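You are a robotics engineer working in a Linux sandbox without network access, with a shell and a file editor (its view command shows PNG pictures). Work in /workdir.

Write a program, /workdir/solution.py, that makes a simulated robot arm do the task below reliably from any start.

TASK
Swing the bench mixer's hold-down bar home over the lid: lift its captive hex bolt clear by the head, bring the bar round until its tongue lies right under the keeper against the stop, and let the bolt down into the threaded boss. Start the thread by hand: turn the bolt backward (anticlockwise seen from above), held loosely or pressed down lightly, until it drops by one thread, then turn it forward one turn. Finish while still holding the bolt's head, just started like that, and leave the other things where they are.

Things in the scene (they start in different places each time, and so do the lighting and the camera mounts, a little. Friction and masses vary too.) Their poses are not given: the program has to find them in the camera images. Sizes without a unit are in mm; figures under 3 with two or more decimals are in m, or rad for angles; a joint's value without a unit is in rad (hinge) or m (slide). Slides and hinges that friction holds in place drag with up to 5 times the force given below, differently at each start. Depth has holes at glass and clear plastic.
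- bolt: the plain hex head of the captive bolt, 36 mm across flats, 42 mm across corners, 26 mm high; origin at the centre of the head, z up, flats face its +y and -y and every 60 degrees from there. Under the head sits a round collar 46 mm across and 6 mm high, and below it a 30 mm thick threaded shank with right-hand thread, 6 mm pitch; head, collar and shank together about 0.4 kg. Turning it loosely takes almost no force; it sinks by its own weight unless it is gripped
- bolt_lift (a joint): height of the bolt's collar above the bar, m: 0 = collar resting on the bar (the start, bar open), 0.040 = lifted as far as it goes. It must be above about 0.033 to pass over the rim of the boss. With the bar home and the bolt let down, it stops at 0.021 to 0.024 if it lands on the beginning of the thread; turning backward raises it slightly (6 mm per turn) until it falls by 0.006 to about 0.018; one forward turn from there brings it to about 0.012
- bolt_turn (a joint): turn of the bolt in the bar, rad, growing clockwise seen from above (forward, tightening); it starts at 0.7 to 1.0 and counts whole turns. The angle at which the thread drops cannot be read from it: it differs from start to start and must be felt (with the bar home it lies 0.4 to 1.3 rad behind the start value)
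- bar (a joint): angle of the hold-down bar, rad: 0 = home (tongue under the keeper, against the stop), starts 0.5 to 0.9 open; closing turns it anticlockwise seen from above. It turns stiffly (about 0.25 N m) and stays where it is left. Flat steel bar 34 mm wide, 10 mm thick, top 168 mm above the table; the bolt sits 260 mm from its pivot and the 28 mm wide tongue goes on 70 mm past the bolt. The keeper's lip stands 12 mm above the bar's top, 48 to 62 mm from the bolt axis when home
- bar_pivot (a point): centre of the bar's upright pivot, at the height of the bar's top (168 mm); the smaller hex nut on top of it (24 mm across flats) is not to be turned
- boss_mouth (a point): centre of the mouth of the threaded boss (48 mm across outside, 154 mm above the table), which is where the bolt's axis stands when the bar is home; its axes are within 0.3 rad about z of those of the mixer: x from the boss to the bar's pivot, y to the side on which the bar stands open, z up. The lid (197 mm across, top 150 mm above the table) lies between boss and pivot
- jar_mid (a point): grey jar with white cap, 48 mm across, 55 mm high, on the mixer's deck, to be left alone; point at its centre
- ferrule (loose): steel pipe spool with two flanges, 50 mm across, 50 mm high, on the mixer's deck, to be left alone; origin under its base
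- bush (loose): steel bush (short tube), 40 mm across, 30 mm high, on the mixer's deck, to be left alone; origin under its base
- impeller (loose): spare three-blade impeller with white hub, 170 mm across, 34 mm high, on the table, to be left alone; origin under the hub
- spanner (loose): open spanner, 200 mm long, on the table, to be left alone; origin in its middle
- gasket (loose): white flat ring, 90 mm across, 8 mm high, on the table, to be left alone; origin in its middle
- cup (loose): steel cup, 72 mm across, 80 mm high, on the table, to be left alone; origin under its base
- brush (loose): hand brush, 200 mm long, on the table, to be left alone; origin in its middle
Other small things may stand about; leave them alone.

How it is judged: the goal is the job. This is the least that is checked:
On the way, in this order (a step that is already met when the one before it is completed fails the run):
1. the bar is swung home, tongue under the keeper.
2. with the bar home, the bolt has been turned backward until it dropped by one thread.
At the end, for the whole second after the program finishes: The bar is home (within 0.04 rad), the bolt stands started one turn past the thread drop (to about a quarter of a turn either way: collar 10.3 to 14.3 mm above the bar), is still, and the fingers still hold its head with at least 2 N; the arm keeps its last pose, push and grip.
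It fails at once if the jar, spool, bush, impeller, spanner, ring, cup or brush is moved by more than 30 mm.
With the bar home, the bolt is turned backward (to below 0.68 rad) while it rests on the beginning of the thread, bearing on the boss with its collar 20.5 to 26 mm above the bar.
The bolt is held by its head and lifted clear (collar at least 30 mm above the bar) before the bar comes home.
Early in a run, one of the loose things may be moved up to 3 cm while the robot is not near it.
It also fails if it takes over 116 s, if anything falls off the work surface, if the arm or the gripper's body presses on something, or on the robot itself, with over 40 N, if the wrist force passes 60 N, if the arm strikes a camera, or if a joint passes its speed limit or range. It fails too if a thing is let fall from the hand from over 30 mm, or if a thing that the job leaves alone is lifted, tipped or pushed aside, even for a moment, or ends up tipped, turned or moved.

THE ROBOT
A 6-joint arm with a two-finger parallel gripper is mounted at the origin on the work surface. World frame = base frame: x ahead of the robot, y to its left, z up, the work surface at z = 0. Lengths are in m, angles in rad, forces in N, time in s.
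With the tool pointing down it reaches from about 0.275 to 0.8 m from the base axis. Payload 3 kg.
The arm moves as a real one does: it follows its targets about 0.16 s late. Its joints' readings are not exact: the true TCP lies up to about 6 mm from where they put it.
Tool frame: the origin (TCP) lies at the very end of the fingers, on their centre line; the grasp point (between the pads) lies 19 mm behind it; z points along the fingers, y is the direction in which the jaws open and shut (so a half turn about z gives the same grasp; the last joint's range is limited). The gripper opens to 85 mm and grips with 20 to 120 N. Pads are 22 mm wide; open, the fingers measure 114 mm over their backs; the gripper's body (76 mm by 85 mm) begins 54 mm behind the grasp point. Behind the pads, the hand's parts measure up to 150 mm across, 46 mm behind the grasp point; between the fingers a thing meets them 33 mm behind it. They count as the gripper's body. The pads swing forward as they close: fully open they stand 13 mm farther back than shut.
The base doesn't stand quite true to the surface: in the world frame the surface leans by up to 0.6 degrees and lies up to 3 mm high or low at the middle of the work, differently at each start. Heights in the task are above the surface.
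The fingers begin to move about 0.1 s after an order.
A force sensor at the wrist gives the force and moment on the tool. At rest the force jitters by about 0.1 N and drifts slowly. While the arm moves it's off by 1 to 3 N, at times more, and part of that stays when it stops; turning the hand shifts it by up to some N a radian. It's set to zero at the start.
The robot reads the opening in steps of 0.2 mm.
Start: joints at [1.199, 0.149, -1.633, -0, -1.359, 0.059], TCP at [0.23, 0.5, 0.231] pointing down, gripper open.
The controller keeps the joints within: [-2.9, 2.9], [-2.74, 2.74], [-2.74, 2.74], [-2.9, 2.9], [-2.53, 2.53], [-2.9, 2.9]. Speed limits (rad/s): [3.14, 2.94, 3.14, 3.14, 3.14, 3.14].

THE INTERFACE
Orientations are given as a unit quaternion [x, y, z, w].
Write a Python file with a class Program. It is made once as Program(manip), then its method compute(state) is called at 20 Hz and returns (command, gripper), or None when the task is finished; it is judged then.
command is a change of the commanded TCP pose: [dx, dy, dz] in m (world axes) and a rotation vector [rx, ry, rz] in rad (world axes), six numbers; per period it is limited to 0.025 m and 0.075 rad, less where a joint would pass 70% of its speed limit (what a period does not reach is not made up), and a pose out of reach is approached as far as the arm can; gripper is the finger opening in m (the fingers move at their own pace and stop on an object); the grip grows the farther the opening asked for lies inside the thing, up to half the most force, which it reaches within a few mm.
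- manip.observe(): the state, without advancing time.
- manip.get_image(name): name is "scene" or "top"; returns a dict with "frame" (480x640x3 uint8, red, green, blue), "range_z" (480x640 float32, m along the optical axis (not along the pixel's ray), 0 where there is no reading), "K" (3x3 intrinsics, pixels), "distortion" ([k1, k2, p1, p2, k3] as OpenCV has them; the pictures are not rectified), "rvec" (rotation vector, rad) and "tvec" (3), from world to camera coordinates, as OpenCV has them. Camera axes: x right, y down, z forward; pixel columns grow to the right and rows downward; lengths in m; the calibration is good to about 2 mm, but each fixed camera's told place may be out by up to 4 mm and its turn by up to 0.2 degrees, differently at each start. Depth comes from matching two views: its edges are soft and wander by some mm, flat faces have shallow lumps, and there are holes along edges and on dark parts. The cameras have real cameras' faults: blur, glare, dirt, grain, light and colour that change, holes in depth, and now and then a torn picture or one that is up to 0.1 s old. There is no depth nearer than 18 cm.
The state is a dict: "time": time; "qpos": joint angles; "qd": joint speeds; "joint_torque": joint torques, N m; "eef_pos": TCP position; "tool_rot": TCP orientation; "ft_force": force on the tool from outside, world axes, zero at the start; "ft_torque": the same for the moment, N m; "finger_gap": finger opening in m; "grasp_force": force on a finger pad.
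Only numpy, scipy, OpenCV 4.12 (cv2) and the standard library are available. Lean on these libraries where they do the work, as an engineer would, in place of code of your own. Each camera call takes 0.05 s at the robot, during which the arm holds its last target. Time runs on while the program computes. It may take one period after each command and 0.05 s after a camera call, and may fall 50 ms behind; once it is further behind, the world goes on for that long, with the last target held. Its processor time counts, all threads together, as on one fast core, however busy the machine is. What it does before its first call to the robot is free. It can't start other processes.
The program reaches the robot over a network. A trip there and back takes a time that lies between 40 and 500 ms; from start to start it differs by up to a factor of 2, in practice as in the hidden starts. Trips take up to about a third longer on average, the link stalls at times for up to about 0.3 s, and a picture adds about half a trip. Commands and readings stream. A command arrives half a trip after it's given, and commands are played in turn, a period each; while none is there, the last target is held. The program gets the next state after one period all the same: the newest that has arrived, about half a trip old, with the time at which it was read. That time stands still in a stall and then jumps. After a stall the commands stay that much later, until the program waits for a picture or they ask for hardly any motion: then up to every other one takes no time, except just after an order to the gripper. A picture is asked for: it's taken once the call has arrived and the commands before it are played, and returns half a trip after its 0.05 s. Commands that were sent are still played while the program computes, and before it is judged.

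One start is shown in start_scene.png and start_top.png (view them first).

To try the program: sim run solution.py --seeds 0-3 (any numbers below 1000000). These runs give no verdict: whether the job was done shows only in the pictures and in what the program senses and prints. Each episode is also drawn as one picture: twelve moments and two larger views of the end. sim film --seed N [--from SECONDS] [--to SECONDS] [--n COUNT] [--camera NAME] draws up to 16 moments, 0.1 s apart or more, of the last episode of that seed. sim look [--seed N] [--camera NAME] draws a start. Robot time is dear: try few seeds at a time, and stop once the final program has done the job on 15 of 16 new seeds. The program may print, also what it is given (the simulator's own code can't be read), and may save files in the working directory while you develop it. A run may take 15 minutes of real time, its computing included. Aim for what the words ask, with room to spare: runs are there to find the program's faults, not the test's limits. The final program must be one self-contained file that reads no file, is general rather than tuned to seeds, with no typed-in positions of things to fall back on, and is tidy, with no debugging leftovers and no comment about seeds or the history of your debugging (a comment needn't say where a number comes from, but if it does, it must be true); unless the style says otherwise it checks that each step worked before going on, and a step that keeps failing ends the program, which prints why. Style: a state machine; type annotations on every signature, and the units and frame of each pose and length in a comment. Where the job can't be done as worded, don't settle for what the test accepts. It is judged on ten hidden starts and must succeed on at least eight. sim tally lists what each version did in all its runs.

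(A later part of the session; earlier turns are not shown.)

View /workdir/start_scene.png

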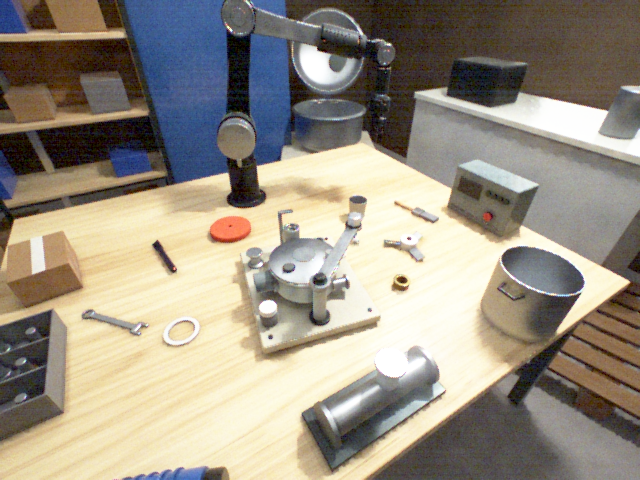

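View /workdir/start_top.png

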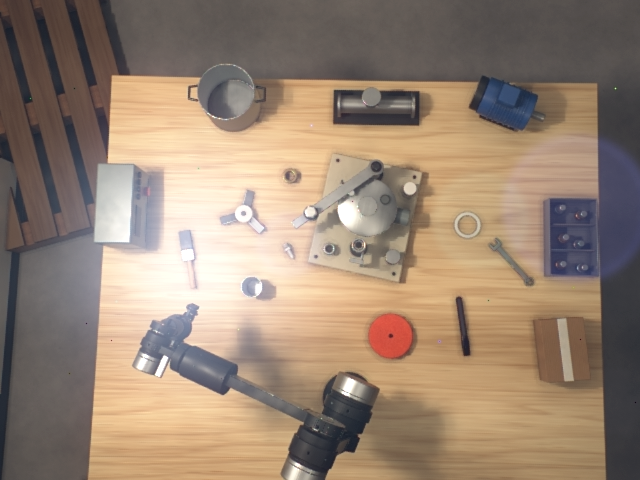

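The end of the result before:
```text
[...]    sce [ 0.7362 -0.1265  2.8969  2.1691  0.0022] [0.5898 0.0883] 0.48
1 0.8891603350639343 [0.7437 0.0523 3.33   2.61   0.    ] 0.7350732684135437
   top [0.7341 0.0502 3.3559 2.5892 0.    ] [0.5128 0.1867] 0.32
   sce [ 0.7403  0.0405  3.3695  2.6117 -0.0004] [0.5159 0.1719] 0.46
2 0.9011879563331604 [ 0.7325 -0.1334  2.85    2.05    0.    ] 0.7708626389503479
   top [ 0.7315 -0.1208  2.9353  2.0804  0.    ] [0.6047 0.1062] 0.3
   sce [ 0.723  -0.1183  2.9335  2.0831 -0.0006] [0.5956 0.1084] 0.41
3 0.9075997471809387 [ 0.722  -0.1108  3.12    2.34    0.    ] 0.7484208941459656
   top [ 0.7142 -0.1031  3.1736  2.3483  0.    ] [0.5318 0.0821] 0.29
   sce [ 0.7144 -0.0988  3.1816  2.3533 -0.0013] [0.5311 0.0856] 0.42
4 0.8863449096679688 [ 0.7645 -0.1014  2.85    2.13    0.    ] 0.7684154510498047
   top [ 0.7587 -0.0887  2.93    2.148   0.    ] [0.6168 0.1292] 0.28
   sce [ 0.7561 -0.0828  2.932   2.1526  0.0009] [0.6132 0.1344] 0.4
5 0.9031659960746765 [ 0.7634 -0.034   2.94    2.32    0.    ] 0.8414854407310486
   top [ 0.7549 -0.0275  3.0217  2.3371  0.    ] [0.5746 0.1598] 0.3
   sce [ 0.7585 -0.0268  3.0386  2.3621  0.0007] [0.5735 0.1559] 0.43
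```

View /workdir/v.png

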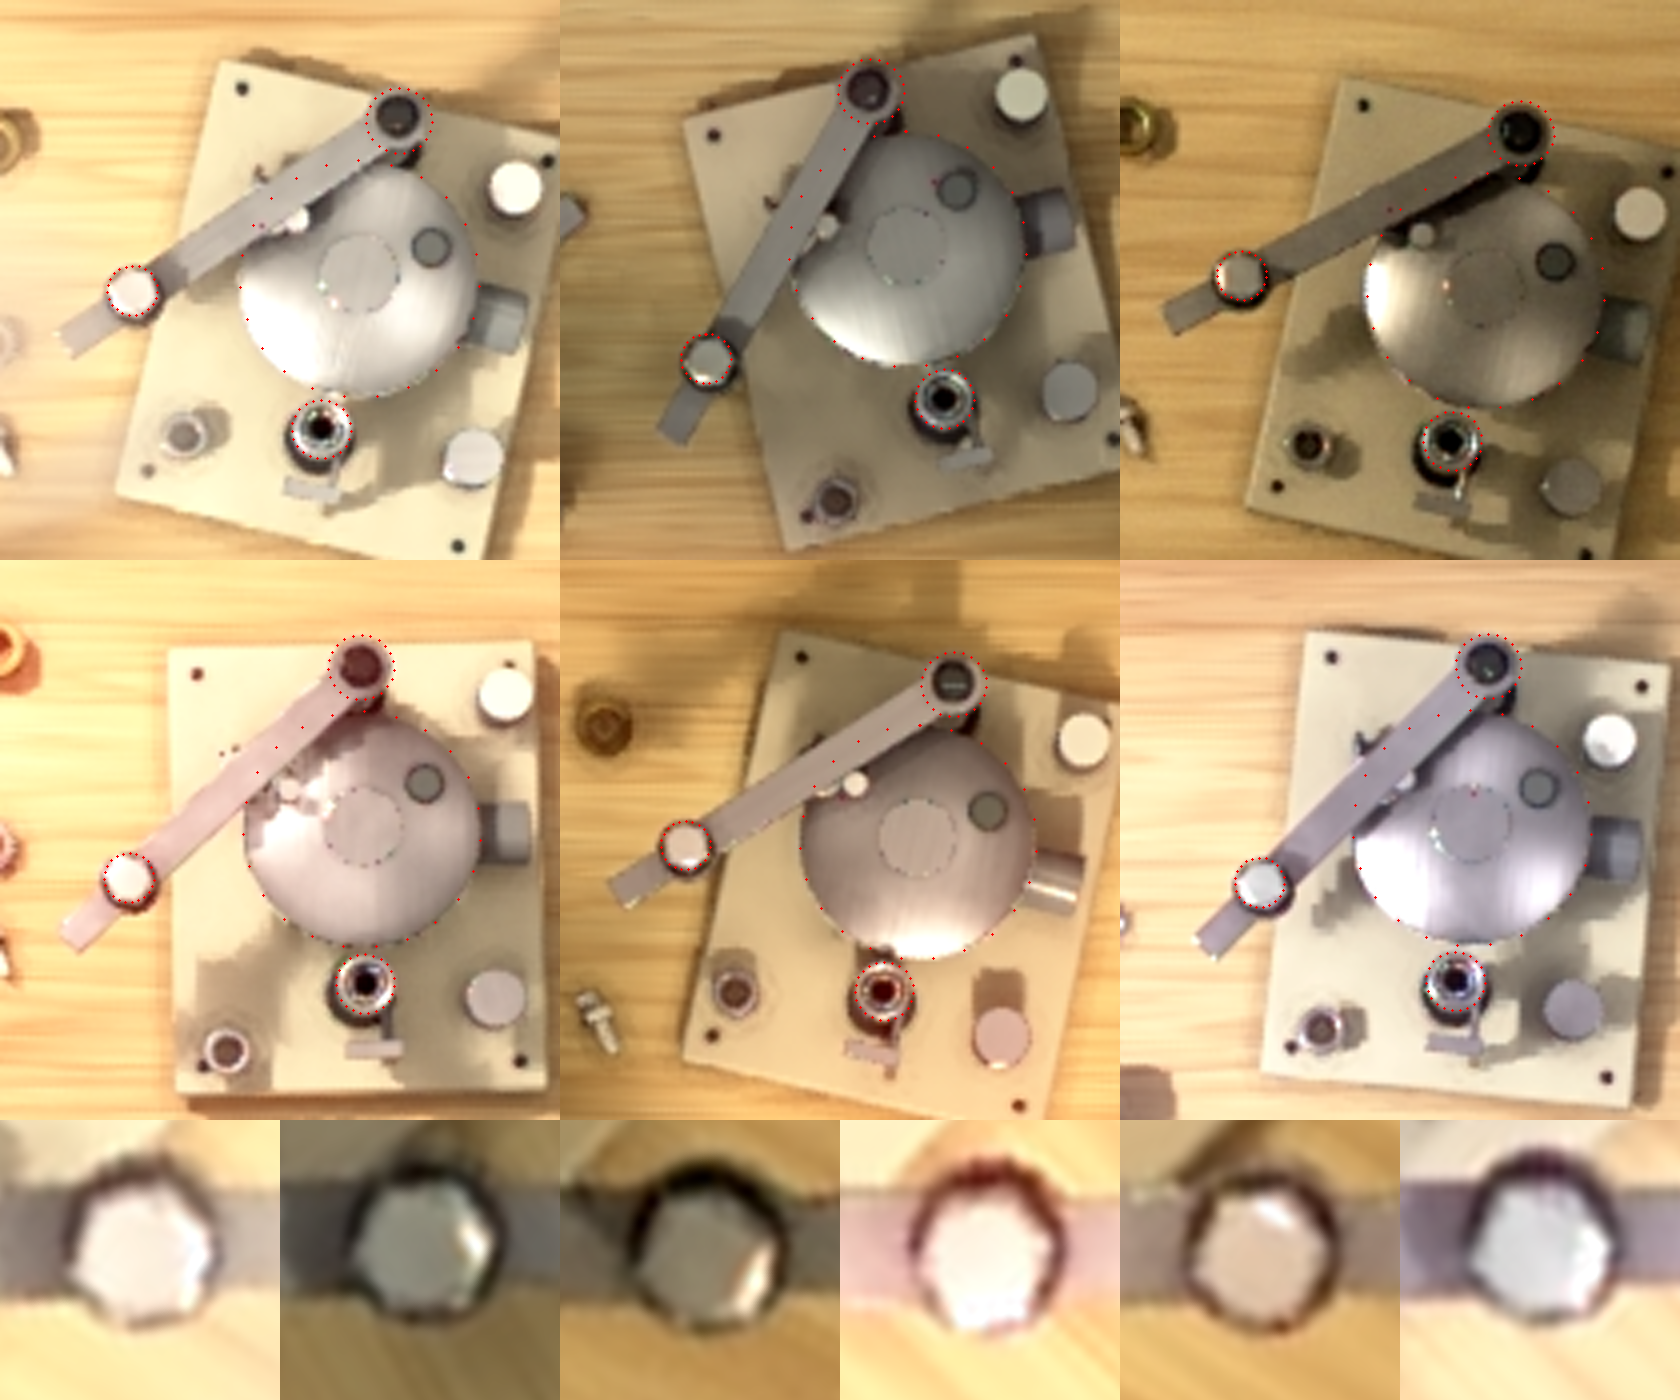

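```bash
cd /workdir; cat > exp_tail.py <<'E'
import pickle
class Program:
    def __init__(s,m):
        s.m=m; s.g=s.run(); s.log=[]; s.tag=''; s.grip=0.085; s.bias=np.zeros(3); s.p=None
    def compute(s,st):
        s.st=st; s.F=st['ft_force']-s.bias
        if s.p is None:
            s.p=st['eef_pos'].copy(); M=Rotation.from_quat(st['tool_rot']).as_matrix(); s.yaw=np.arctan2(M[1,1],M[0,1])
        try: c=next(s.g)
        except StopIteration:
            pickle.dump(s.log,open('/workdir/data/exp.pkl','wb')); return None
        c=np.zeros(4) if c is None else np.array(c,float)
        s.p=s.p+c[:3]; s.yaw+=c[3]
        s.log.append((s.tag,st,s.p.copy(),s.yaw,s.grip,s.F))
        return np.r_[c[:3],0,0,c[3]],s.grip
    def wait(s,t):
        for _ in range(int(t*20)): yield None
    def move(s,d,T):
        n=int(T*20); u=np.diff(0.5-0.5*np.cos(np.linspace(0,np.pi,n+1)))
        for k in u: yield np.array(d)*k
    def close(s):
        s.bias=s.st['ft_force'].copy(); yield None
        for i in range(170):
            f=np.linalg.norm(s.F[:2])
            s.grip=max(0.033,s.grip-0.0003*np.clip((8-f)/4,0,1))
            yield np.r_[s.F[:2]*0.00006*0.05,0,0]
    def run(s):
        C={c:make_cloud([s.m.get_image(c) for _ in range(3)]) for c in('top','scene')}
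        a=fit_outline(C['top'],search_mixer(C['top'])[1]); b=fit_surface(C['scene'],a)
        m=Mixer(*np.mean([a,b],0)); print(m,m.bolt)
        yaw=m.bar-0.85+np.pi/2+np.pi/3
        dy=(yaw-s.yaw+np.pi/2)%np.pi-np.pi/2
        s.tag='app'; s.grip=0.066
        yield from s.move([0,0,0.03,0],0.6)
        yield from s.move(np.r_[np.r_[m.bolt,0.24]-s.p,dy],3); yield from s.wait(1)
        s.tag='down'; yield from s.move([0,0,0.182-s.p[2],0],2); yield from s.wait(1)
        s.tag='close1'; yield from s.close()
        s.tag='open'; s.grip=0.062; yield from s.wait(1); yield from s.move([0,0,0,np.pi/3],1.2); yield from s.wait(1)
        s.tag='close2'; yield from s.close()
        r=unit(m.bar)
        s.tag='rad'
        for k in(1,-1,-1,1):
            yield np.r_[r*k*0.0006,0,0]; yield from s.wait(1.2)
        s.tag='z'
        for k in(-1,1):
            yield [0,0,k*0.0006,0]; yield from s.wait(1.2)
        s.tag='lift'; yield from s.move([0,0,0.036,0],2.5); yield from s.wait(1)
        s.tag='top'; f0=s.F[2]
        for i in range(100):
            if s.F[2]<f0-5: break
            yield [0,0,0.0001,0]
        yield from s.wait(1.2); yield from s.move([0,0,-0.004,0],1); yield from s.wait(1)
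E
cat per.py exp_tail.py > exp.py; sim run exp.py --seeds 0
cat > pl.py <<'E'
import pickle,sys,numpy as np
L=pickle.load(open(sys.argv[1],'rb')); n=int(sys.argv[2]); tags=sys.argv[3:]
f=lambda a,p='%6.1f':' '.join(p%x for x in a)
for i,(tag,st,p,yaw,g,F) in enumerate(L):
    if i%n==0 and (not tags or tag in tags): print(tag[:7].ljust(7),'%.2f'%st['time'],f(p*1e3,'%.2f'),'|',f((st['eef_pos']-p)*1e3,'%5.2f'),'| q6 %.2f'%st['qpos'][5],'F',f(F,'%5.1f'),'T',f(st['ft_torque'],'%5.2f'),'g %.1f %.1f %.0f'%(g*1e3,st['finger_gap']*1e3,st['grasp_force']))
E
python3 pl.py data/exp.pkl 5
```

```text
seed 0: ran (51.43 s, 0.23 s of it while the program computed)
  peaks (forces smoothed over 0.04 s; joint_speed as a share of its limit): {'wrist_N': 13.86, 'joint_speed': 0.42}
  printed:
    Mixer(x=np.float64(0.7411230701251299), y=np.float64(-0.12727859785409062), home=np.float64(2.8938375862760495), bar=np.float64(2.1617995607078337), level=np.float64(0.0010664714514327421)) [0.59625253 0.08862075]
seed 0 drawn, picture: /workdir/pics/film_7_0.png
1 run
app     0.00 229.57 499.55 231.30 |  0.00  0.00 -0.51 | q6 0.06 F   0.0   0.0   0.0 T -0.00 -0.00  0.00 g 66.0 85.3 0
app     2.98 229.57 499.55 245.78 | -0.02 -0.03 -15.05 | q6 0.06 F  -0.1  -0.2  -0.0 T  0.00  0.00  0.00 g 66.0 85.3 0
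app     3.25 229.57 499.55 260.27 |  0.13  0.38 -28.78 | q6 0.06 F   0.1  -0.0  -0.0 T  0.00 -0.01  0.00 g 66.0 68.6 0
app     3.48 233.58 495.06 260.56 | -3.90  4.82 -15.89 | q6 0.06 F  -0.1   0.3  -0.3 T -0.00  0.01  0.00 g 66.0 66.0 0
app     3.76 249.55 477.16 259.65 | -19.83 22.92  0.95 | q6 0.06 F  -0.0   0.1   0.1 T  0.01  0.00 -0.00 g 66.0 66.0 0
app     4.02 276.66 446.78 258.12 | -42.69 50.52  6.19 | q6 0.03 F  -0.7   1.3   0.5 T  0.04  0.02 -0.00 g 66.0 66.0 0
app     4.25 313.06 405.99 256.05 | -63.80 72.16  6.51 | q6 -0.06 F  -0.2  -0.3   0.5 T  0.01  0.01  0.01 g 66.0 66.0 0
app     4.49 356.26 357.58 253.60 | -84.36 93.75  7.79 | q6 -0.20 F  -0.4   1.0  -0.6 T  0.02  0.03  0.00 g 66.0 66.0 0
app     4.75 403.32 304.84 250.94 | -95.33 106.51  8.44 | q6 -0.42 F  -1.0  -0.9   0.8 T  0.01  0.03  0.01 g 66.0 66.0 0
app     5.02 451.03 251.37 248.23 | -97.49 109.41  8.82 | q6 -0.70 F   0.1  -0.7  -0.3 T  0.01  0.02 -0.00 g 66.0 66.0 0
app     5.27 496.15 200.81 245.67 | -96.16 107.36 10.09 | q6 -1.00 F   0.2  -1.3  -0.2 T  0.01  0.02 -0.00 g 66.0 66.0 0
app     5.51 535.59 156.60 243.44 | -92.04 98.57  8.83 | q6 -1.28 F  -1.5  -1.1   0.6 T -0.01  0.02  0.00 g 66.0 66.0 0
app     5.76 566.67 121.77 241.68 | -77.81 83.18  8.41 | q6 -1.56 F  -0.9  -1.3   0.2 T -0.00  0.03 -0.00 g 66.0 66.0 0
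app     6.01 587.28 98.68 240.51 | -58.15 61.93  7.56 | q6 -1.80 F  -0.9   0.3   0.7 T -0.02  0.03 -0.00 g 66.0 66.0 0
app     6.25 596.00 88.90 240.01 | -34.71 37.53  6.39 | q6 -1.97 F  -1.9  -0.8   0.3 T -0.02  0.03  0.00 g 66.0 66.0 0
app     6.52 596.25 88.62 240.00 | -11.48 12.15  5.04 | q6 -2.10 F  -2.0  -1.3  -0.5 T -0.04  0.03  0.00 g 66.0 66.0 0
app     6.74 596.25 88.62 240.00 | -1.93  1.96  2.97 | q6 -2.15 F  -1.3  -0.6   0.1 T -0.02  0.03 -0.00 g 66.0 66.0 0
app     7.00 596.25 88.62 240.00 | -0.28  0.43  0.85 | q6 -2.16 F  -1.5  -0.1   0.0 T -0.02  0.05 -0.00 g 66.0 66.0 0
app     7.27 596.25 88.62 240.00 |  0.00  0.34  0.62 | q6 -2.16 F  -1.7  -0.2  -0.1 T -0.01  0.05 -0.00 g 66.0 66.0 0
down    7.52 596.25 88.62 238.58 |  0.07  0.27  1.91 | q6 -2.16 F  -1.3  -0.5  -0.1 T -0.01  0.04 -0.00 g 66.0 66.0 0
down    7.75 596.25 88.62 233.05 |  0.08  0.24  7.44 | q6 -2.16 F  -1.4  -0.3  -0.2 T -0.02  0.04 -0.00 g 66.0 66.0 0
down    8.01 596.25 88.62 224.17 |  0.03  0.24 15.87 | q6 -2.16 F  -1.4  -0.5   0.1 T -0.01  0.04  0.01 g 66.0 66.0 0
down    8.22 596.25 88.62 213.28 |  1.71  0.57 24.40 | q6 -2.16 F  -1.4  -0.4   0.7 T -0.02  0.04 -0.00 g 66.0 66.0 0
down    8.50 596.25 88.62 202.04 |  0.31  0.26 23.99 | q6 -2.16 F  -1.1  -0.2  -0.0 T -0.02  0.04 -0.00 g 66.0 66.0 0
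down    8.77 596.25 88.62 192.17 |  0.10  0.26 21.97 | q6 -2.16 F  -0.6  -0.5  -0.2 T -0.02  0.04 -0.00 g 66.0 66.0 0
down    9.01 596.25 88.62 185.16 |  0.09  0.23 18.07 | q6 -2.16 F  -1.4  -0.6   0.4 T -0.03  0.05 -0.01 g 66.0 66.0 0
down    9.27 596.25 88.62 182.09 |  0.09  0.23 10.92 | q6 -2.16 F  -0.9  -0.5   0.2 T -0.01  0.04 -0.01 g 66.0 66.0 0
down    9.45 596.25 88.62 182.00 |  0.07  0.21  5.46 | q6 -2.16 F  -1.3  -0.5   0.1 T -0.02  0.04 -0.00 g 66.0 66.0 0
down    9.76 596.25 88.62 182.00 |  0.06  0.24  0.83 | q6 -2.16 F  -1.3  -0.8  -0.0 T -0.03  0.04  0.00 g 66.0 66.0 0
down    9.95 596.25 88.62 182.00 |  0.14  0.24  0.61 | q6 -2.16 F  -1.2  -0.7   0.3 T -0.03  0.04  0.00 g 66.0 66.0 0
down    10.25 596.25 88.62 182.00 |  0.10  0.22  0.56 | q6 -2.16 F  -1.5  -0.7   0.4 T -0.03  0.05 -0.00 g 66.0 66.0 0
close1  10.52 596.25 88.62 182.00 |  0.08  0.22  0.52 | q6 -2.16 F  -0.0   0.2   0.0 T -0.03  0.04  0.01 g 65.1 66.0 0
close1  10.74 596.25 88.62 182.00 |  0.11  0.19  0.56 | q6 -2.16 F  -0.0  -0.0   0.1 T -0.04  0.05  0.00 g 63.6 66.0 0
close1  11.02 596.25 88.62 182.00 |  0.10  0.26  0.54 | q6 -2.16 F   0.0   0.0  -0.0 T -0.03  0.04  0.00 g 62.1 64.6 0
close1  11.27 596.25 88.62 182.00 |  0.09  0.24  0.55 | q6 -2.16 F  -0.0   0.1   0.0 T -0.03  0.04  0.00 g 60.6 63.0 0
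close1  11.51 596.25 88.63 182.00 |  0.07  0.23  0.53 | q6 -2.16 F  -0.0   0.1  -0.1 T -0.02  0.04 -0.01 g 59.1 61.6 0
close1  11.75 596.25 88.62 182.00 |  0.11  0.25  0.58 | q6 -2.16 F   0.0  -0.1  -0.0 T -0.03  0.04  0.00 g 57.6 60.4 0
close1  12.01 596.25 88.63 182.00 |  0.10  0.27  0.54 | q6 -2.16 F   0.0  -0.1  -0.2 T -0.03  0.04  0.00 g 56.1 58.7 0
close1  12.27 596.25 88.63 182.00 |  0.10  0.22  0.53 | q6 -2.16 F  -0.1  -0.2  -0.0 T -0.03  0.04 -0.00 g 54.6 57.1 0
close1  12.47 596.25 88.63 182.00 |  0.09  0.25  0.53 | q6 -2.16 F  -0.2   0.2   0.2 T -0.03  0.04  0.00 g 53.1 55.8 0
close1  12.76 596.25 88.63 182.00 |  0.12  0.25  0.55 | q6 -2.16 F   0.0   0.1   0.1 T -0.03  0.04  0.01 g 51.6 54.1 0
close1  13.00 596.25 88.64 182.00 |  0.07  0.24  0.50 | q6 -2.16 F   0.1   0.1  -0.1 T -0.02  0.04  0.00 g 50.1 52.9 0
close1  13.25 596.25 88.64 182.00 |  0.08  0.21  0.51 | q6 -2.16 F   0.0   0.1   0.1 T -0.03  0.04  0.00 g 48.6 51.3 0
close1  13.52 596.25 88.64 182.00 |  0.10  0.23  0.54 | q6 -2.16 F   0.0   0.3   0.2 T -0.03  0.05  0.00 g 47.1 49.6 0
close1  13.77 596.25 88.64 182.00 |  0.12  0.21  0.55 | q6 -2.16 F  -0.1   0.2   0.1 T -0.03  0.04 -0.00 g 45.6 48.0 0
close1  14.00 596.25 88.64 182.00 |  0.09  0.17  0.53 | q6 -2.16 F   0.1   0.2   0.0 T -0.02  0.04 -0.01 g 44.1 46.8 0
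close1  14.27 596.25 88.65 182.00 |  0.12  0.17  0.55 | q6 -2.16 F  -0.3   0.0   0.1 T -0.03  0.04 -0.00 g 42.6 45.1 0
close1  14.48 596.25 88.65 182.00 |  0.10  0.21  0.57 | q6 -2.16 F  -0.1   0.2  -0.0 T -0.02  0.04  0.01 g 41.1 43.8 0
close1  14.75 596.24 88.65 182.00 |  0.09  0.22  0.53 | q6 -2.16 F  -0.2   0.1   0.0 T -0.02  0.05  0.00 g 39.6 42.3 0
close1  15.00 596.25 88.66 182.00 |  0.12  0.23  0.57 | q6 -2.16 F   0.1   1.3   1.0 T  0.18 -0.06  0.01 g 38.1 40.9 1
close1  15.23 596.25 88.69 182.00 |  0.08  0.24  0.52 | q6 -2.16 F   0.5   2.2   1.6 T  0.40 -0.06  0.04 g 36.6 39.5 1
close1  15.50 596.25 88.72 182.00 |  0.09  0.19  0.56 | q6 -2.16 F   0.2   1.7   0.8 T  0.31 -0.03  0.03 g 35.1 37.9 1
close1  15.76 596.26 88.75 182.00 |  0.11  0.15  0.59 | q6 -2.16 F   0.0   2.6   5.6 T  0.44  0.05  0.05 g 33.6 36.7 18
close1  16.02 596.24 88.79 182.00 |  0.17  0.15  0.66 | q6 -2.16 F  -1.9   2.9  11.7 T  0.49  0.35  0.04 g 33.0 35.9 48
close1  16.27 596.21 88.84 182.00 |  0.19  0.08  0.70 | q6 -2.16 F  -2.2   2.6  13.4 T  0.47  0.42  0.04 g 33.0 35.6 58
close1  16.48 596.17 88.88 182.00 |  0.21  0.06  0.72 | q6 -2.16 F  -2.1   2.7  13.3 T  0.48  0.42  0.04 g 33.0 35.6 58
close1  16.77 596.14 88.92 182.00 |  0.30 -0.00  0.78 | q6 -2.16 F  -2.3   2.7  13.3 T  0.48  0.43  0.04 g 33.0 35.6 58
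close1  16.98 596.11 88.97 182.00 |  0.26 -0.06  0.68 | q6 -2.16 F  -2.2   2.9  13.3 T  0.47  0.42  0.05 g 33.0 35.6 58
close1  17.26 596.08 89.01 182.00 |  0.32 -0.07  0.69 | q6 -2.16 F  -2.1   3.0  13.4 T  0.48  0.42  0.04 g 33.0 35.6 58
close1  17.52 596.04 89.05 182.00 |  0.37 -0.15  0.72 | q6 -2.16 F  -2.3   2.9  13.4 T  0.47  0.42  0.04 g 33.0 35.6 58
close1  17.77 596.01 89.09 182.00 |  0.38 -0.18  0.72 | q6 -2.16 F  -2.4   2.8  13.3 T  0.48  0.43  0.04 g 33.0 35.6 58
close1  17.97 595.97 89.14 182.00 |  0.44 -0.21  0.74 | q6 -2.16 F  -2.3   2.7  13.2 T  0.47  0.42  0.04 g 33.0 35.6 58
close1  18.27 595.94 89.18 182.00 |  0.45 -0.25  0.71 | q6 -2.16 F  -2.2   3.0  13.2 T  0.47  0.43  0.04 g 33.0 35.6 58
close1  18.48 595.91 89.23 182.00 |  0.51 -0.31  0.71 | q6 -2.16 F  -2.3   2.8  13.2 T  0.48  0.42  0.04 g 33.0 35.6 58
close1  18.75 595.87 89.27 182.00 |  0.50 -0.31  0.70 | q6 -2.16 F  -2.2   2.9  13.2 T  0.47  0.42  0.04 g 33.0 35.6 58
open    19.01 595.86 89.29 182.00 |  0.56 -0.34  0.75 | q6 -2.16 F  -2.3   2.9  13.1 T  0.48  0.42  0.04 g 62.0 35.6 58
open    19.25 595.86 89.29 182.00 |  0.56 -0.34  0.71 | q6 -2.16 F  -2.2   2.9  13.3 T  0.47  0.42  0.04 g 62.0 35.6 58
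open    19.52 595.86 89.29 182.00 | -0.03 -0.50  0.00 | q6 -2.16 F   0.0   0.4   0.1 T -0.02  0.04 -0.00 g 62.0 61.9 0
open    19.76 595.86 89.29 182.00 | -0.01 -0.53  0.01 | q6 -2.16 F   0.1   0.4  -0.3 T -0.02  0.04 -0.00 g 62.0 61.9 0
open    19.99 595.86 89.29 182.00 | -0.03 -0.52  0.01 | q6 -2.16 F   0.2   0.5  -0.1 T -0.01  0.04 -0.00 g 62.0 61.9 0
open    20.23 595.86 89.29 182.00 | -0.00 -0.50 -0.02 | q6 -2.16 F  -0.1   0.5  -0.1 T -0.02  0.05 -0.00 g 62.0 61.9 0
open    20.49 595.86 89.29 182.00 | -0.04 -0.54 -0.03 | q6 -2.21 F  -0.6   0.2  -0.3 T -0.02  0.03 -0.00 g 62.0 61.9 0
open    20.77 595.86 89.29 182.00 | -0.01 -0.53 -0.01 | q6 -2.46 F  -0.9   0.1  -0.6 T -0.03  0.04 -0.00 g 62.0 61.9 0
open    21.01 595.86 89.29 182.00 |  0.06 -0.49 -0.00 | q6 -2.77 F  -0.9  -0.8  -0.3 T -0.09  0.05 -0.01 g 62.0 61.9 0
open    21.27 595.86 89.29 182.00 | -9.93 33.00 -5.64 | q6 -2.89 F   0.7  -0.3   0.2 T -0.01  0.04 -0.01 g 62.0 61.9 0
open    21.52 595.86 89.29 182.00 | -20.11 60.67 -6.70 | q6 -2.90 F  -0.6  -0.4  -0.2 T  0.04  0.08 -0.02 g 62.0 61.9 0
open    21.72 595.86 89.29 182.00 | -20.23 63.07 -4.47 | q6 -2.90 F   0.1  -0.7  -0.2 T  0.01  0.06 -0.02 g 62.0 61.9 0
open    22.01 595.86 89.29 182.00 | -20.49 63.62 -3.98 | q6 -2.90 F  -0.1  -0.5  -0.0 T  0.01  0.07 -0.01 g 62.0 61.9 0
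close2  22.15 595.86 89.29 182.00 | -20.50 63.76 -3.85 | q6 -2.90 F  -0.1   0.1  -0.4 T  0.00  0.07 -0.02 g 61.1 61.9 0
close2  22.52 595.86 89.29 182.00 | -20.54 63.90 -3.83 | q6 -2.90 F   0.0   0.2  -0.2 T  0.01  0.06 -0.01 g 59.6 61.9 0
close2  22.73 595.86 89.29 182.00 | -20.58 63.91 -3.87 | q6 -2.90 F   0.1  -0.1  -0.5 T  0.00  0.07 -0.02 g 58.1 61.5 0
close2  23.02 595.86 89.29 182.00 | -20.59 63.88 -3.87 | q6 -2.90 F   0.1   0.1  -0.1 T  0.01  0.07 -0.02 g 56.6 59.6 0
close2  23.23 595.86 89.29 182.00 | -20.56 63.91 -3.85 | q6 -2.90 F   0.1  -0.1  -0.1 T  0.00  0.07 -0.02 g 55.1 58.3 0
close2  23.52 595.86 89.29 182.00 | -20.57 63.89 -3.84 | q6 -2.90 F  -0.0   0.3  -0.3 T  0.00  0.08 -0.02 g 53.6 56.6 0
close2  23.76 595.87 89.29 182.00 | -20.58 63.90 -3.85 | q6 -2.90 F   0.2  -0.0  -0.3 T  0.01  0.07 -0.01 g 52.1 55.1 0
close2  23.95 595.87 89.29 182.00 | -20.55 63.92 -3.81 | q6 -2.90 F   0.3   0.0  -0.4 T  0.00  0.07 -0.02 g 50.6 54.0 0
close2  24.06 595.87 89.29 182.00 | -20.58 63.89 -3.84 | q6 -2.90 F   0.1  -0.1  -0.4 T -0.00  0.06 -0.01 g 49.1 53.4 0
close2  24.50 595.87 89.29 182.00 | -20.56 63.92 -3.81 | q6 -2.90 F   0.1  -0.2  -0.4 T  0.01  0.07 -0.02 g 47.6 51.2 0
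close2  24.77 595.87 89.29 182.00 | -20.58 63.84 -3.85 | q6 -2.90 F   0.1  -0.1  -0.4 T  0.00  0.07 -0.02 g 46.1 49.8 0
close2  25.02 595.87 89.29 182.00 | -20.56 63.89 -3.82 | q6 -2.90 F   0.0   0.2  -0.1 T -0.00  0.07 -0.01 g 44.6 48.2 0
close2  25.27 595.87 89.29 182.00 | -20.56 63.87 -3.84 | q6 -2.90 F   0.1  -0.1  -0.5 T  0.01  0.07 -0.01 g 43.1 46.6 0
close2  25.52 595.88 89.29 182.00 | -20.56 63.90 -3.83 | q6 -2.90 F   0.1   0.2  -0.5 T  0.01  0.07 -0.02 g 41.6 45.2 0
close2  25.76 595.88 89.29 182.00 | -20.60 63.86 -3.85 | q6 -2.90 F   0.1   0.1  -0.3 T  0.00  0.07 -0.02 g 40.1 43.7 0
close2  25.98 595.88 89.29 182.00 | -20.62 63.88 -3.86 | q6 -2.90 F   0.1   0.1  -0.1 T -0.00  0.07 -0.02 g 38.6 42.4 0
close2  26.26 595.88 89.29 182.00 | -20.56 63.90 -3.82 | q6 -2.90 F   0.1  -0.0  -0.2 T  0.01  0.07 -0.01 g 37.1 40.7 0
close2  26.50 595.88 89.29 182.00 | -20.58 63.86 -3.85 | q6 -2.90 F  -0.0  -0.0  -0.1 T -0.00  0.08 -0.02 g 35.6 39.3 0
close2  26.76 595.88 89.29 182.00 | -20.61 63.90 -3.86 | q6 -2.90 F   0.1  -0.2  -0.4 T -0.01  0.07 -0.02 g 34.1 37.8 0
close2  26.92 595.89 89.29 182.00 | -20.58 63.89 -3.86 | q6 -2.90 F   0.1  -0.1  -0.3 T  0.00  0.08 -0.02 g 33.0 36.8 0
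close2  27.26 595.89 89.29 182.00 | -20.58 63.88 -3.81 | q6 -2.90 F   0.1   0.0  -0.4 T  0.01  0.07 -0.02 g 33.0 34.8 0
close2  27.48 595.89 89.29 182.00 | -20.61 63.92 -3.85 | q6 -2.90 F  -0.0  -0.0  -0.2 T -0.00  0.07 -0.02 g 33.0 33.4 0
close2  27.75 595.89 89.28 182.00 | -20.56 63.90 -3.81 | q6 -2.90 F   0.0  -0.2  -0.3 T -0.00  0.08 -0.02 g 33.0 33.1 0
close2  28.01 595.89 89.28 182.00 | -20.58 63.89 -3.82 | q6 -2.90 F   0.0  -0.4  -0.3 T -0.00  0.07 -0.02 g 33.0 33.1 0
close2  28.26 595.89 89.28 182.00 | -20.56 63.92 -3.80 | q6 -2.90 F  -0.0   0.2  -0.6 T -0.00  0.07 -0.02 g 33.0 33.1 0
close2  28.42 595.89 89.28 182.00 | -20.57 63.88 -3.81 | q6 -2.90 F  -0.2   0.1  -0.1 T  0.00  0.07 -0.01 g 33.0 33.1 0
close2  28.74 595.89 89.28 182.00 | -20.57 63.88 -3.82 | q6 -2.90 F  -0.1  -0.2  -0.3 T  0.01  0.07 -0.01 g 33.0 33.1 0
close2  29.01 595.89 89.28 182.00 | -20.59 63.90 -3.83 | q6 -2.90 F   0.2   0.1  -0.3 T  0.00  0.07 -0.02 g 33.0 33.1 0
close2  29.27 595.89 89.28 182.00 | -20.59 63.92 -3.80 | q6 -2.90 F   0.1  -0.1  -0.2 T  0.00  0.07 -0.01 g 33.0 33.1 0
close2  29.51 595.89 89.28 182.00 | -20.59 63.91 -3.85 | q6 -2.90 F  -0.1   0.1  -0.4 T  0.00  0.07 -0.02 g 33.0 33.1 0
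close2  29.74 595.89 89.28 182.00 | -20.60 63.90 -3.86 | q6 -2.90 F   0.3   0.0  -0.3 T -0.00  0.07 -0.03 g 33.0 33.1 0
close2  30.02 595.89 89.28 182.00 | -20.58 63.89 -3.82 | q6 -2.90 F   0.0  -0.0  -0.4 T -0.01  0.07 -0.01 g 33.0 33.1 0
close2  30.15 595.90 89.27 182.00 | -20.61 63.94 -3.83 | q6 -2.90 F  -0.0  -0.2  -0.2 T -0.01  0.07 -0.01 g 33.0 33.1 0
close2  30.52 595.90 89.27 182.00 | -20.59 63.91 -3.84 | q6 -2.90 F   0.2  -0.2  -0.3 T -0.00  0.07 -0.02 g 33.0 33.1 0
rad     30.73 595.56 89.77 182.00 | -20.28 63.41 -3.85 | q6 -2.90 F   0.2  -0.2  -0.3 T  0.01  0.07 -0.02 g 33.0 33.1 0
rad     30.98 595.56 89.77 182.00 | -20.24 63.41 -3.79 | q6 -2.90 F   0.2  -0.2  -0.2 T -0.01  0.07 -0.02 g 33.0 33.1 0
rad     31.26 595.56 89.77 182.00 | -20.27 63.40 -3.87 | q6 -2.90 F   0.0  -0.2  -0.2 T -0.01  0.07 -0.01 g 33.0 33.1 0
rad     31.52 595.56 89.77 182.00 | -20.49 64.28 -3.83 | q6 -2.90 F   0.1  -0.2  -0.3 T  0.00  0.07 -0.02 g 33.0 33.1 0
rad     31.75 595.56 89.77 182.00 | -21.03 64.10 -4.42 | q6 -2.90 F   0.1   0.1  -0.3 T -0.00  0.06 -0.02 g 33.0 33.1 0
rad     32.02 595.90 89.27 182.00 | -21.24 64.67 -3.64 | q6 -2.90 F   0.2  -0.1  -0.1 T  0.01  0.06 -0.01 g 33.0 33.1 0
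rad     32.23 595.90 89.27 182.00 | -21.27 64.67 -3.62 | q6 -2.90 F   0.4   0.0  -0.3 T -0.00  0.06 -0.01 g 33.0 33.1 0
rad     32.47 595.90 89.27 182.00 | -21.27 64.67 -3.65 | q6 -2.90 F   0.3  -0.3  -0.2 T  0.00  0.06 -0.01 g 33.0 33.1 0
rad     32.73 595.90 89.27 182.00 | -21.30 64.65 -3.67 | q6 -2.90 F   0.2  -0.2  -0.3 T -0.00  0.07 -0.01 g 33.0 33.1 0
rad     32.99 595.90 89.27 182.00 | -21.25 64.66 -3.63 | q6 -2.90 F   0.4  -0.2  -0.3 T  0.00  0.07 -0.01 g 33.0 33.1 0
rad     33.22 596.23 88.77 182.00 | -21.58 65.18 -3.63 | q6 -2.90 F   0.3   0.0   0.1 T -0.00  0.07 -0.02 g 33.0 33.1 0
rad     33.45 596.23 88.77 182.00 | -21.56 65.18 -3.62 | q6 -2.90 F   0.2   0.1  -0.1 T  0.00  0.06 -0.01 g 33.0 33.1 0
rad     33.75 596.23 88.77 182.00 | -21.59 65.19 -3.63 | q6 -2.90 F   0.4  -0.2  -0.1 T  0.01  0.07 -0.02 g 33.0 33.1 0
rad     34.01 596.23 88.77 182.00 | -21.31 64.10 -3.64 | q6 -2.90 F   0.2  -0.4  -0.1 T -0.00  0.06 -0.02 g 33.0 33.1 0
rad     34.23 596.23 88.77 182.00 | -20.66 64.02 -3.83 | q6 -2.90 F   0.2  -0.0  -0.4 T  0.01  0.07 -0.01 g 33.0 33.1 0
rad     34.39 595.90 89.27 182.00 | -20.16 63.19 -3.83 | q6 -2.90 F   0.1  -0.0  -0.1 T -0.01  0.07 -0.01 g 33.0 33.1 0
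rad     34.71 595.90 89.27 182.00 | -20.20 63.17 -3.86 | q6 -2.90 F   0.3  -0.1  -0.2 T  0.00  0.07 -0.01 g 33.0 33.1 0
rad     35.01 595.90 89.27 182.00 | -20.20 63.18 -3.89 | q6 -2.90 F   0.3  -0.2  -0.3 T  0.00  0.07 -0.02 g 33.0 33.1 0
rad     35.23 595.90 89.27 182.00 | -20.17 63.20 -3.87 | q6 -2.90 F   0.3   0.1  -0.1 T  0.00  0.07 -0.01 g 33.0 33.1 0
rad     35.48 595.90 89.27 182.00 | -20.16 63.20 -3.86 | q6 -2.90 F  -0.0   0.1  -0.4 T  0.01  0.07 -0.01 g 33.0 33.1 0
z       35.74 595.90 89.27 181.40 | -20.19 63.18 -3.28 | q6 -2.90 F   0.1  -0.3  -0.5 T  0.01  0.07 -0.02 g 33.0 33.1 0
z       36.01 595.90 89.27 181.40 | -20.18 63.18 -3.28 | q6 -2.90 F   0.2   0.1  -0.2 T -0.00  0.07 -0.01 g 33.0 33.1 0
z       36.27 595.90 89.27 181.40 | -19.73 63.37 -3.28 | q6 -2.90 F   0.2  -0.0  -0.1 T  0.01  0.05 -0.01 g 33.0 33.1 0
z       36.49 595.90 89.27 181.40 | -19.68 63.37 -3.24 | q6 -2.90 F   0.0  -0.1  -0.4 T  0.00  0.07 -0.01 g 33.0 33.1 0
z       36.77 595.90 89.27 181.40 | -19.72 63.37 -3.25 | q6 -2.90 F   0.2  -0.2  -0.4 T  0.00  0.07 -0.01 g 33.0 33.1 0
z       36.98 595.90 89.27 182.00 | -19.70 63.42 -3.85 | q6 -2.90 F   0.2   0.1  -0.1 T  0.01  0.06 -0.01 g 33.0 33.1 0
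z       37.26 595.90 89.27 182.00 | -20.13 64.57 -3.99 | q6 -2.90 F   0.2  -0.2   0.1 T -0.00  0.07 -0.01 g 33.0 33.1 0
z       37.45 595.90 89.27 182.00 | -20.19 64.76 -3.99 | q6 -2.90 F   0.1  -0.2  -0.4 T -0.01  0.07 -0.02 g 33.0 33.1 0
z       37.76 595.90 89.27 182.00 | -20.20 64.74 -3.99 | q6 -2.90 F   0.2  -0.3  -0.2 T -0.00  0.07 -0.01 g 33.0 33.1 0
z       38.00 595.90 89.27 182.00 | -20.20 64.73 -4.01 | q6 -2.90 F   0.3  -0.4  -0.1 T -0.01  0.07 -0.02 g 33.0 33.1 0
lift    38.27 595.90 89.27 182.32 | -20.64 64.57 -4.82 | q6 -2.90 F   0.4  -0.3  -0.4 T -0.01  0.06 -0.01 g 33.0 33.1 0
lift    38.52 595.90 89.27 184.23 | -21.16 64.33 -6.81 | q6 -2.90 F   0.2  -0.3  -0.2 T -0.00  0.07 -0.02 g 33.0 33.1 0
lift    38.76 595.90 89.27 187.68 | -21.19 64.38 -10.25 | q6 -2.90 F   0.7  -0.4  -0.0 T  0.01  0.05 -0.01 g 33.0 33.1 0
lift    39.02 595.90 89.27 192.34 | -22.64 63.76 -14.93 | q6 -2.90 F   0.2   0.1  -0.2 T  0.01  0.06 -0.02 g 33.0 33.1 0
lift    39.26 595.90 89.27 197.74 | -22.61 63.73 -16.95 | q6 -2.90 F   0.1  -0.0  -0.7 T  0.00  0.07 -0.02 g 33.0 33.1 0
lift    39.51 595.90 89.27 203.37 | -21.07 64.19 -16.22 | q6 -2.90 F  -0.2   0.1  -0.5 T  0.01  0.07 -0.02 g 33.0 33.1 0
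lift    39.73 595.90 89.27 208.67 | -20.85 64.21 -16.58 | q6 -2.90 F   0.2  -0.3   0.0 T  0.00  0.07 -0.02 g 33.0 33.1 0
lift    40.01 595.90 89.27 213.12 | -20.74 64.13 -14.73 | q6 -2.90 F   0.1  -0.1  -0.5 T -0.00  0.07 -0.01 g 33.0 33.1 0
lift    40.25 595.90 89.27 216.29 | -20.74 64.08 -12.76 | q6 -2.90 F  -0.2  -0.2  -0.1 T -0.01  0.07 -0.01 g 33.0 33.1 0
lift    40.51 595.90 89.27 217.86 | -20.74 63.98 -9.49 | q6 -2.90 F   0.1  -0.3  -0.2 T  0.00  0.08 -0.02 g 33.0 33.1 0
lift    40.74 595.90 89.27 218.00 | -21.03 64.97 -6.42 | q6 -2.90 F   0.0  -0.1  -0.1 T  0.01  0.08 -0.02 g 33.0 33.1 0
lift    40.99 595.90 89.27 218.00 | -21.12 65.22 -4.47 | q6 -2.90 F  -0.1  -0.1  -0.2 T  0.01  0.07 -0.01 g 33.0 33.1 0
lift    41.21 595.90 89.27 218.00 | -21.10 65.25 -4.01 | q6 -2.90 F  -0.0  -0.1  -0.3 T  0.00  0.07 -0.02 g 33.0 33.1 0
lift    41.52 595.90 89.27 218.00 | -21.14 65.24 -4.03 | q6 -2.90 F   0.2   0.2  -0.4 T  0.00  0.07 -0.02 g 33.0 33.1 0
top     41.70 595.90 89.27 218.30 | -21.13 65.19 -4.33 | q6 -2.90 F   0.2   0.1  -0.3 T  0.00  0.07 -0.02 g 33.0 33.1 0
top     42.02 595.90 89.27 218.80 | -21.13 65.23 -4.86 | q6 -2.90 F   0.3   0.2  -0.6 T  0.01  0.07 -0.02 g 33.0 33.1 0
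top     42.26 595.90 89.27 219.30 | -21.12 65.23 -5.30 | q6 -2.90 F   0.1   0.2  -0.3 T  0.01  0.07 -0.02 g 33.0 33.1 0
top     42.52 595.90 89.27 219.80 | -20.99 65.24 -5.02 | q6 -2.90 F   0.3   0.1   0.0 T  0.00  0.07 -0.01 g 33.0 33.1 0
top     42.77 595.90 89.27 220.30 | -21.17 65.20 -4.66 | q6 -2.90 F   0.4   0.0  -0.3 T  0.01  0.07 -0.02 g 33.0 33.1 0
top     42.98 595.90 89.27 220.80 | -21.30 65.13 -5.06 | q6 -2.90 F   0.1   0.2  -0.3 T  0.01  0.07 -0.02 g 33.0 33.1 0
top     43.22 595.90 89.27 221.30 | -21.04 65.22 -4.80 | q6 -2.90 F   0.1  -0.1  -0.0 T  0.00  0.07 -0.01 g 33.0 33.1 0
top     43.52 595.90 89.27 221.80 | -21.22 65.17 -5.34 | q6 -2.90 F   0.1   0.1  -0.3 T  0.00  0.07 -0.02 g 33.0 33.1 0
top     43.73 595.90 89.27 222.30 | -21.10 65.20 -5.11 | q6 -2.90 F  -0.1   0.4  -0.0 T  0.01  0.07 -0.02 g 33.0 33.1 0
top     44.02 595.90 89.27 222.80 | -21.00 65.25 -4.72 | q6 -2.90 F   0.0  -0.3   0.0 T -0.01  0.07 -0.01 g 33.0 33.1 0
top     44.26 595.90 89.27 223.30 | -21.40 65.04 -5.08 | q6 -2.90 F   0.1  -0.2  -0.8 T  0.00  0.09 -0.02 g 33.0 33.1 0
top     44.45 595.90 89.27 223.80 | -20.71 65.30 -4.72 | q6 -2.90 F  -0.0   0.1  -0.6 T  0.01  0.06 -0.01 g 33.0 33.1 0
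top     44.73 595.90 89.27 224.30 | -21.37 65.69 -5.24 | q6 -2.90 F  -0.2   0.1  -0.6 T  0.01  0.07 -0.02 g 33.0 33.1 0
top     45.01 595.90 89.27 224.80 | -21.35 65.85 -5.07 | q6 -2.90 F   0.2  -0.3  -0.2 T -0.00  0.07 -0.02 g 33.0 33.1 0
top     45.27 595.90 89.27 225.30 | -21.20 65.92 -4.83 | q6 -2.90 F  -0.1   0.1  -0.3 T  0.00  0.06 -0.02 g 33.0 33.1 0
top     45.48 595.90 89.27 225.80 | -21.66 65.72 -5.03 | q6 -2.90 F  -0.2  -0.2  -0.5 T  0.00  0.08 -0.02 g 33.0 33.1 0
top     45.76 595.90 89.27 226.30 | -21.10 65.94 -4.71 | q6 -2.90 F  -0.2   0.1  -0.3 T -0.00  0.07 -0.02 g 33.0 33.1 0
top     46.01 595.90 89.27 226.80 | -21.44 65.78 -5.19 | q6 -2.90 F   0.0   0.2  -0.2 T  0.00  0.08 -0.02 g 33.0 33.1 0
top     46.23 595.90 89.27 227.30 | -21.34 65.79 -5.11 | q6 -2.90 F  -0.1   0.0  -0.2 T  0.01  0.08 -0.02 g 33.0 33.1 0
top     46.49 595.90 89.27 227.80 | -21.07 65.45 -5.25 | q6 -2.90 F   0.1   0.0  -0.5 T  0.00  0.08 -0.02 g 33.0 33.1 0
top     46.76 595.90 89.27 228.00 | -21.41 65.31 -4.40 | q6 -2.90 F  -0.2   0.1  -0.2 T  0.00  0.08 -0.02 g 33.0 33.1 0
top     47.02 595.90 89.27 228.00 | -20.90 65.52 -3.74 | q6 -2.90 F   0.1   0.1  -0.3 T  0.01  0.07 -0.02 g 33.0 33.1 0
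top     47.27 595.90 89.27 228.00 | -21.29 65.35 -3.74 | q6 -2.90 F   0.2   0.0  -0.1 T  0.01  0.07 -0.01 g 33.0 33.1 0
top     47.48 595.90 89.27 228.00 | -21.31 65.34 -3.76 | q6 -2.90 F  -0.1   0.1  -0.0 T  0.01  0.06 -0.01 g 33.0 33.1 0
top     47.76 595.90 89.27 228.00 | -21.30 65.32 -3.71 | q6 -2.90 F   0.3   0.1  -0.1 T  0.01  0.07 -0.02 g 33.0 33.1 0
top     48.01 595.90 89.27 227.62 | -21.30 65.37 -3.37 | q6 -2.90 F   0.0   0.2  -0.3 T  0.01  0.07 -0.02 g 33.0 33.1 0
top     48.26 595.90 89.27 226.31 | -21.29 65.38 -2.04 | q6 -2.90 F   0.2   0.0   0.0 T  0.01  0.07 -0.02 g 33.0 33.1 0
top     48.49 595.90 89.27 224.82 | -21.29 65.39 -0.56 | q6 -2.90 F   0.1   0.2  -0.2 T  0.00  0.07 -0.02 g 33.0 33.1 0
top     48.72 595.90 89.27 224.02 | -21.47 65.76  0.12 | q6 -2.90 F  -0.1  -0.2  -0.1 T  0.00  0.08 -0.02 g 33.0 33.1 0
top     48.99 595.90 89.27 224.00 | -19.78 66.45  0.16 | q6 -2.90 F   0.2  -0.1  -0.2 T  0.01  0.07 -0.02 g 33.0 33.1 0
top     49.27 595.90 89.27 224.00 | -20.89 66.07 -2.04 | q6 -2.90 F  -0.1   0.2  -0.4 T -0.00  0.07 -0.02 g 33.0 33.1 0
top     49.52 595.90 89.27 224.00 | -21.13 65.99 -2.59 | q6 -2.90 F  -0.1  -0.1  -0.1 T  0.00  0.08 -0.02 g 33.0 33.1 0
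top     49.76 595.90 89.27 224.00 | -21.37 65.89 -3.99 | q6 -2.90 F   0.2  -0.0  -0.2 T  0.01  0.07 -0.01 g 33.0 33.1 0
```

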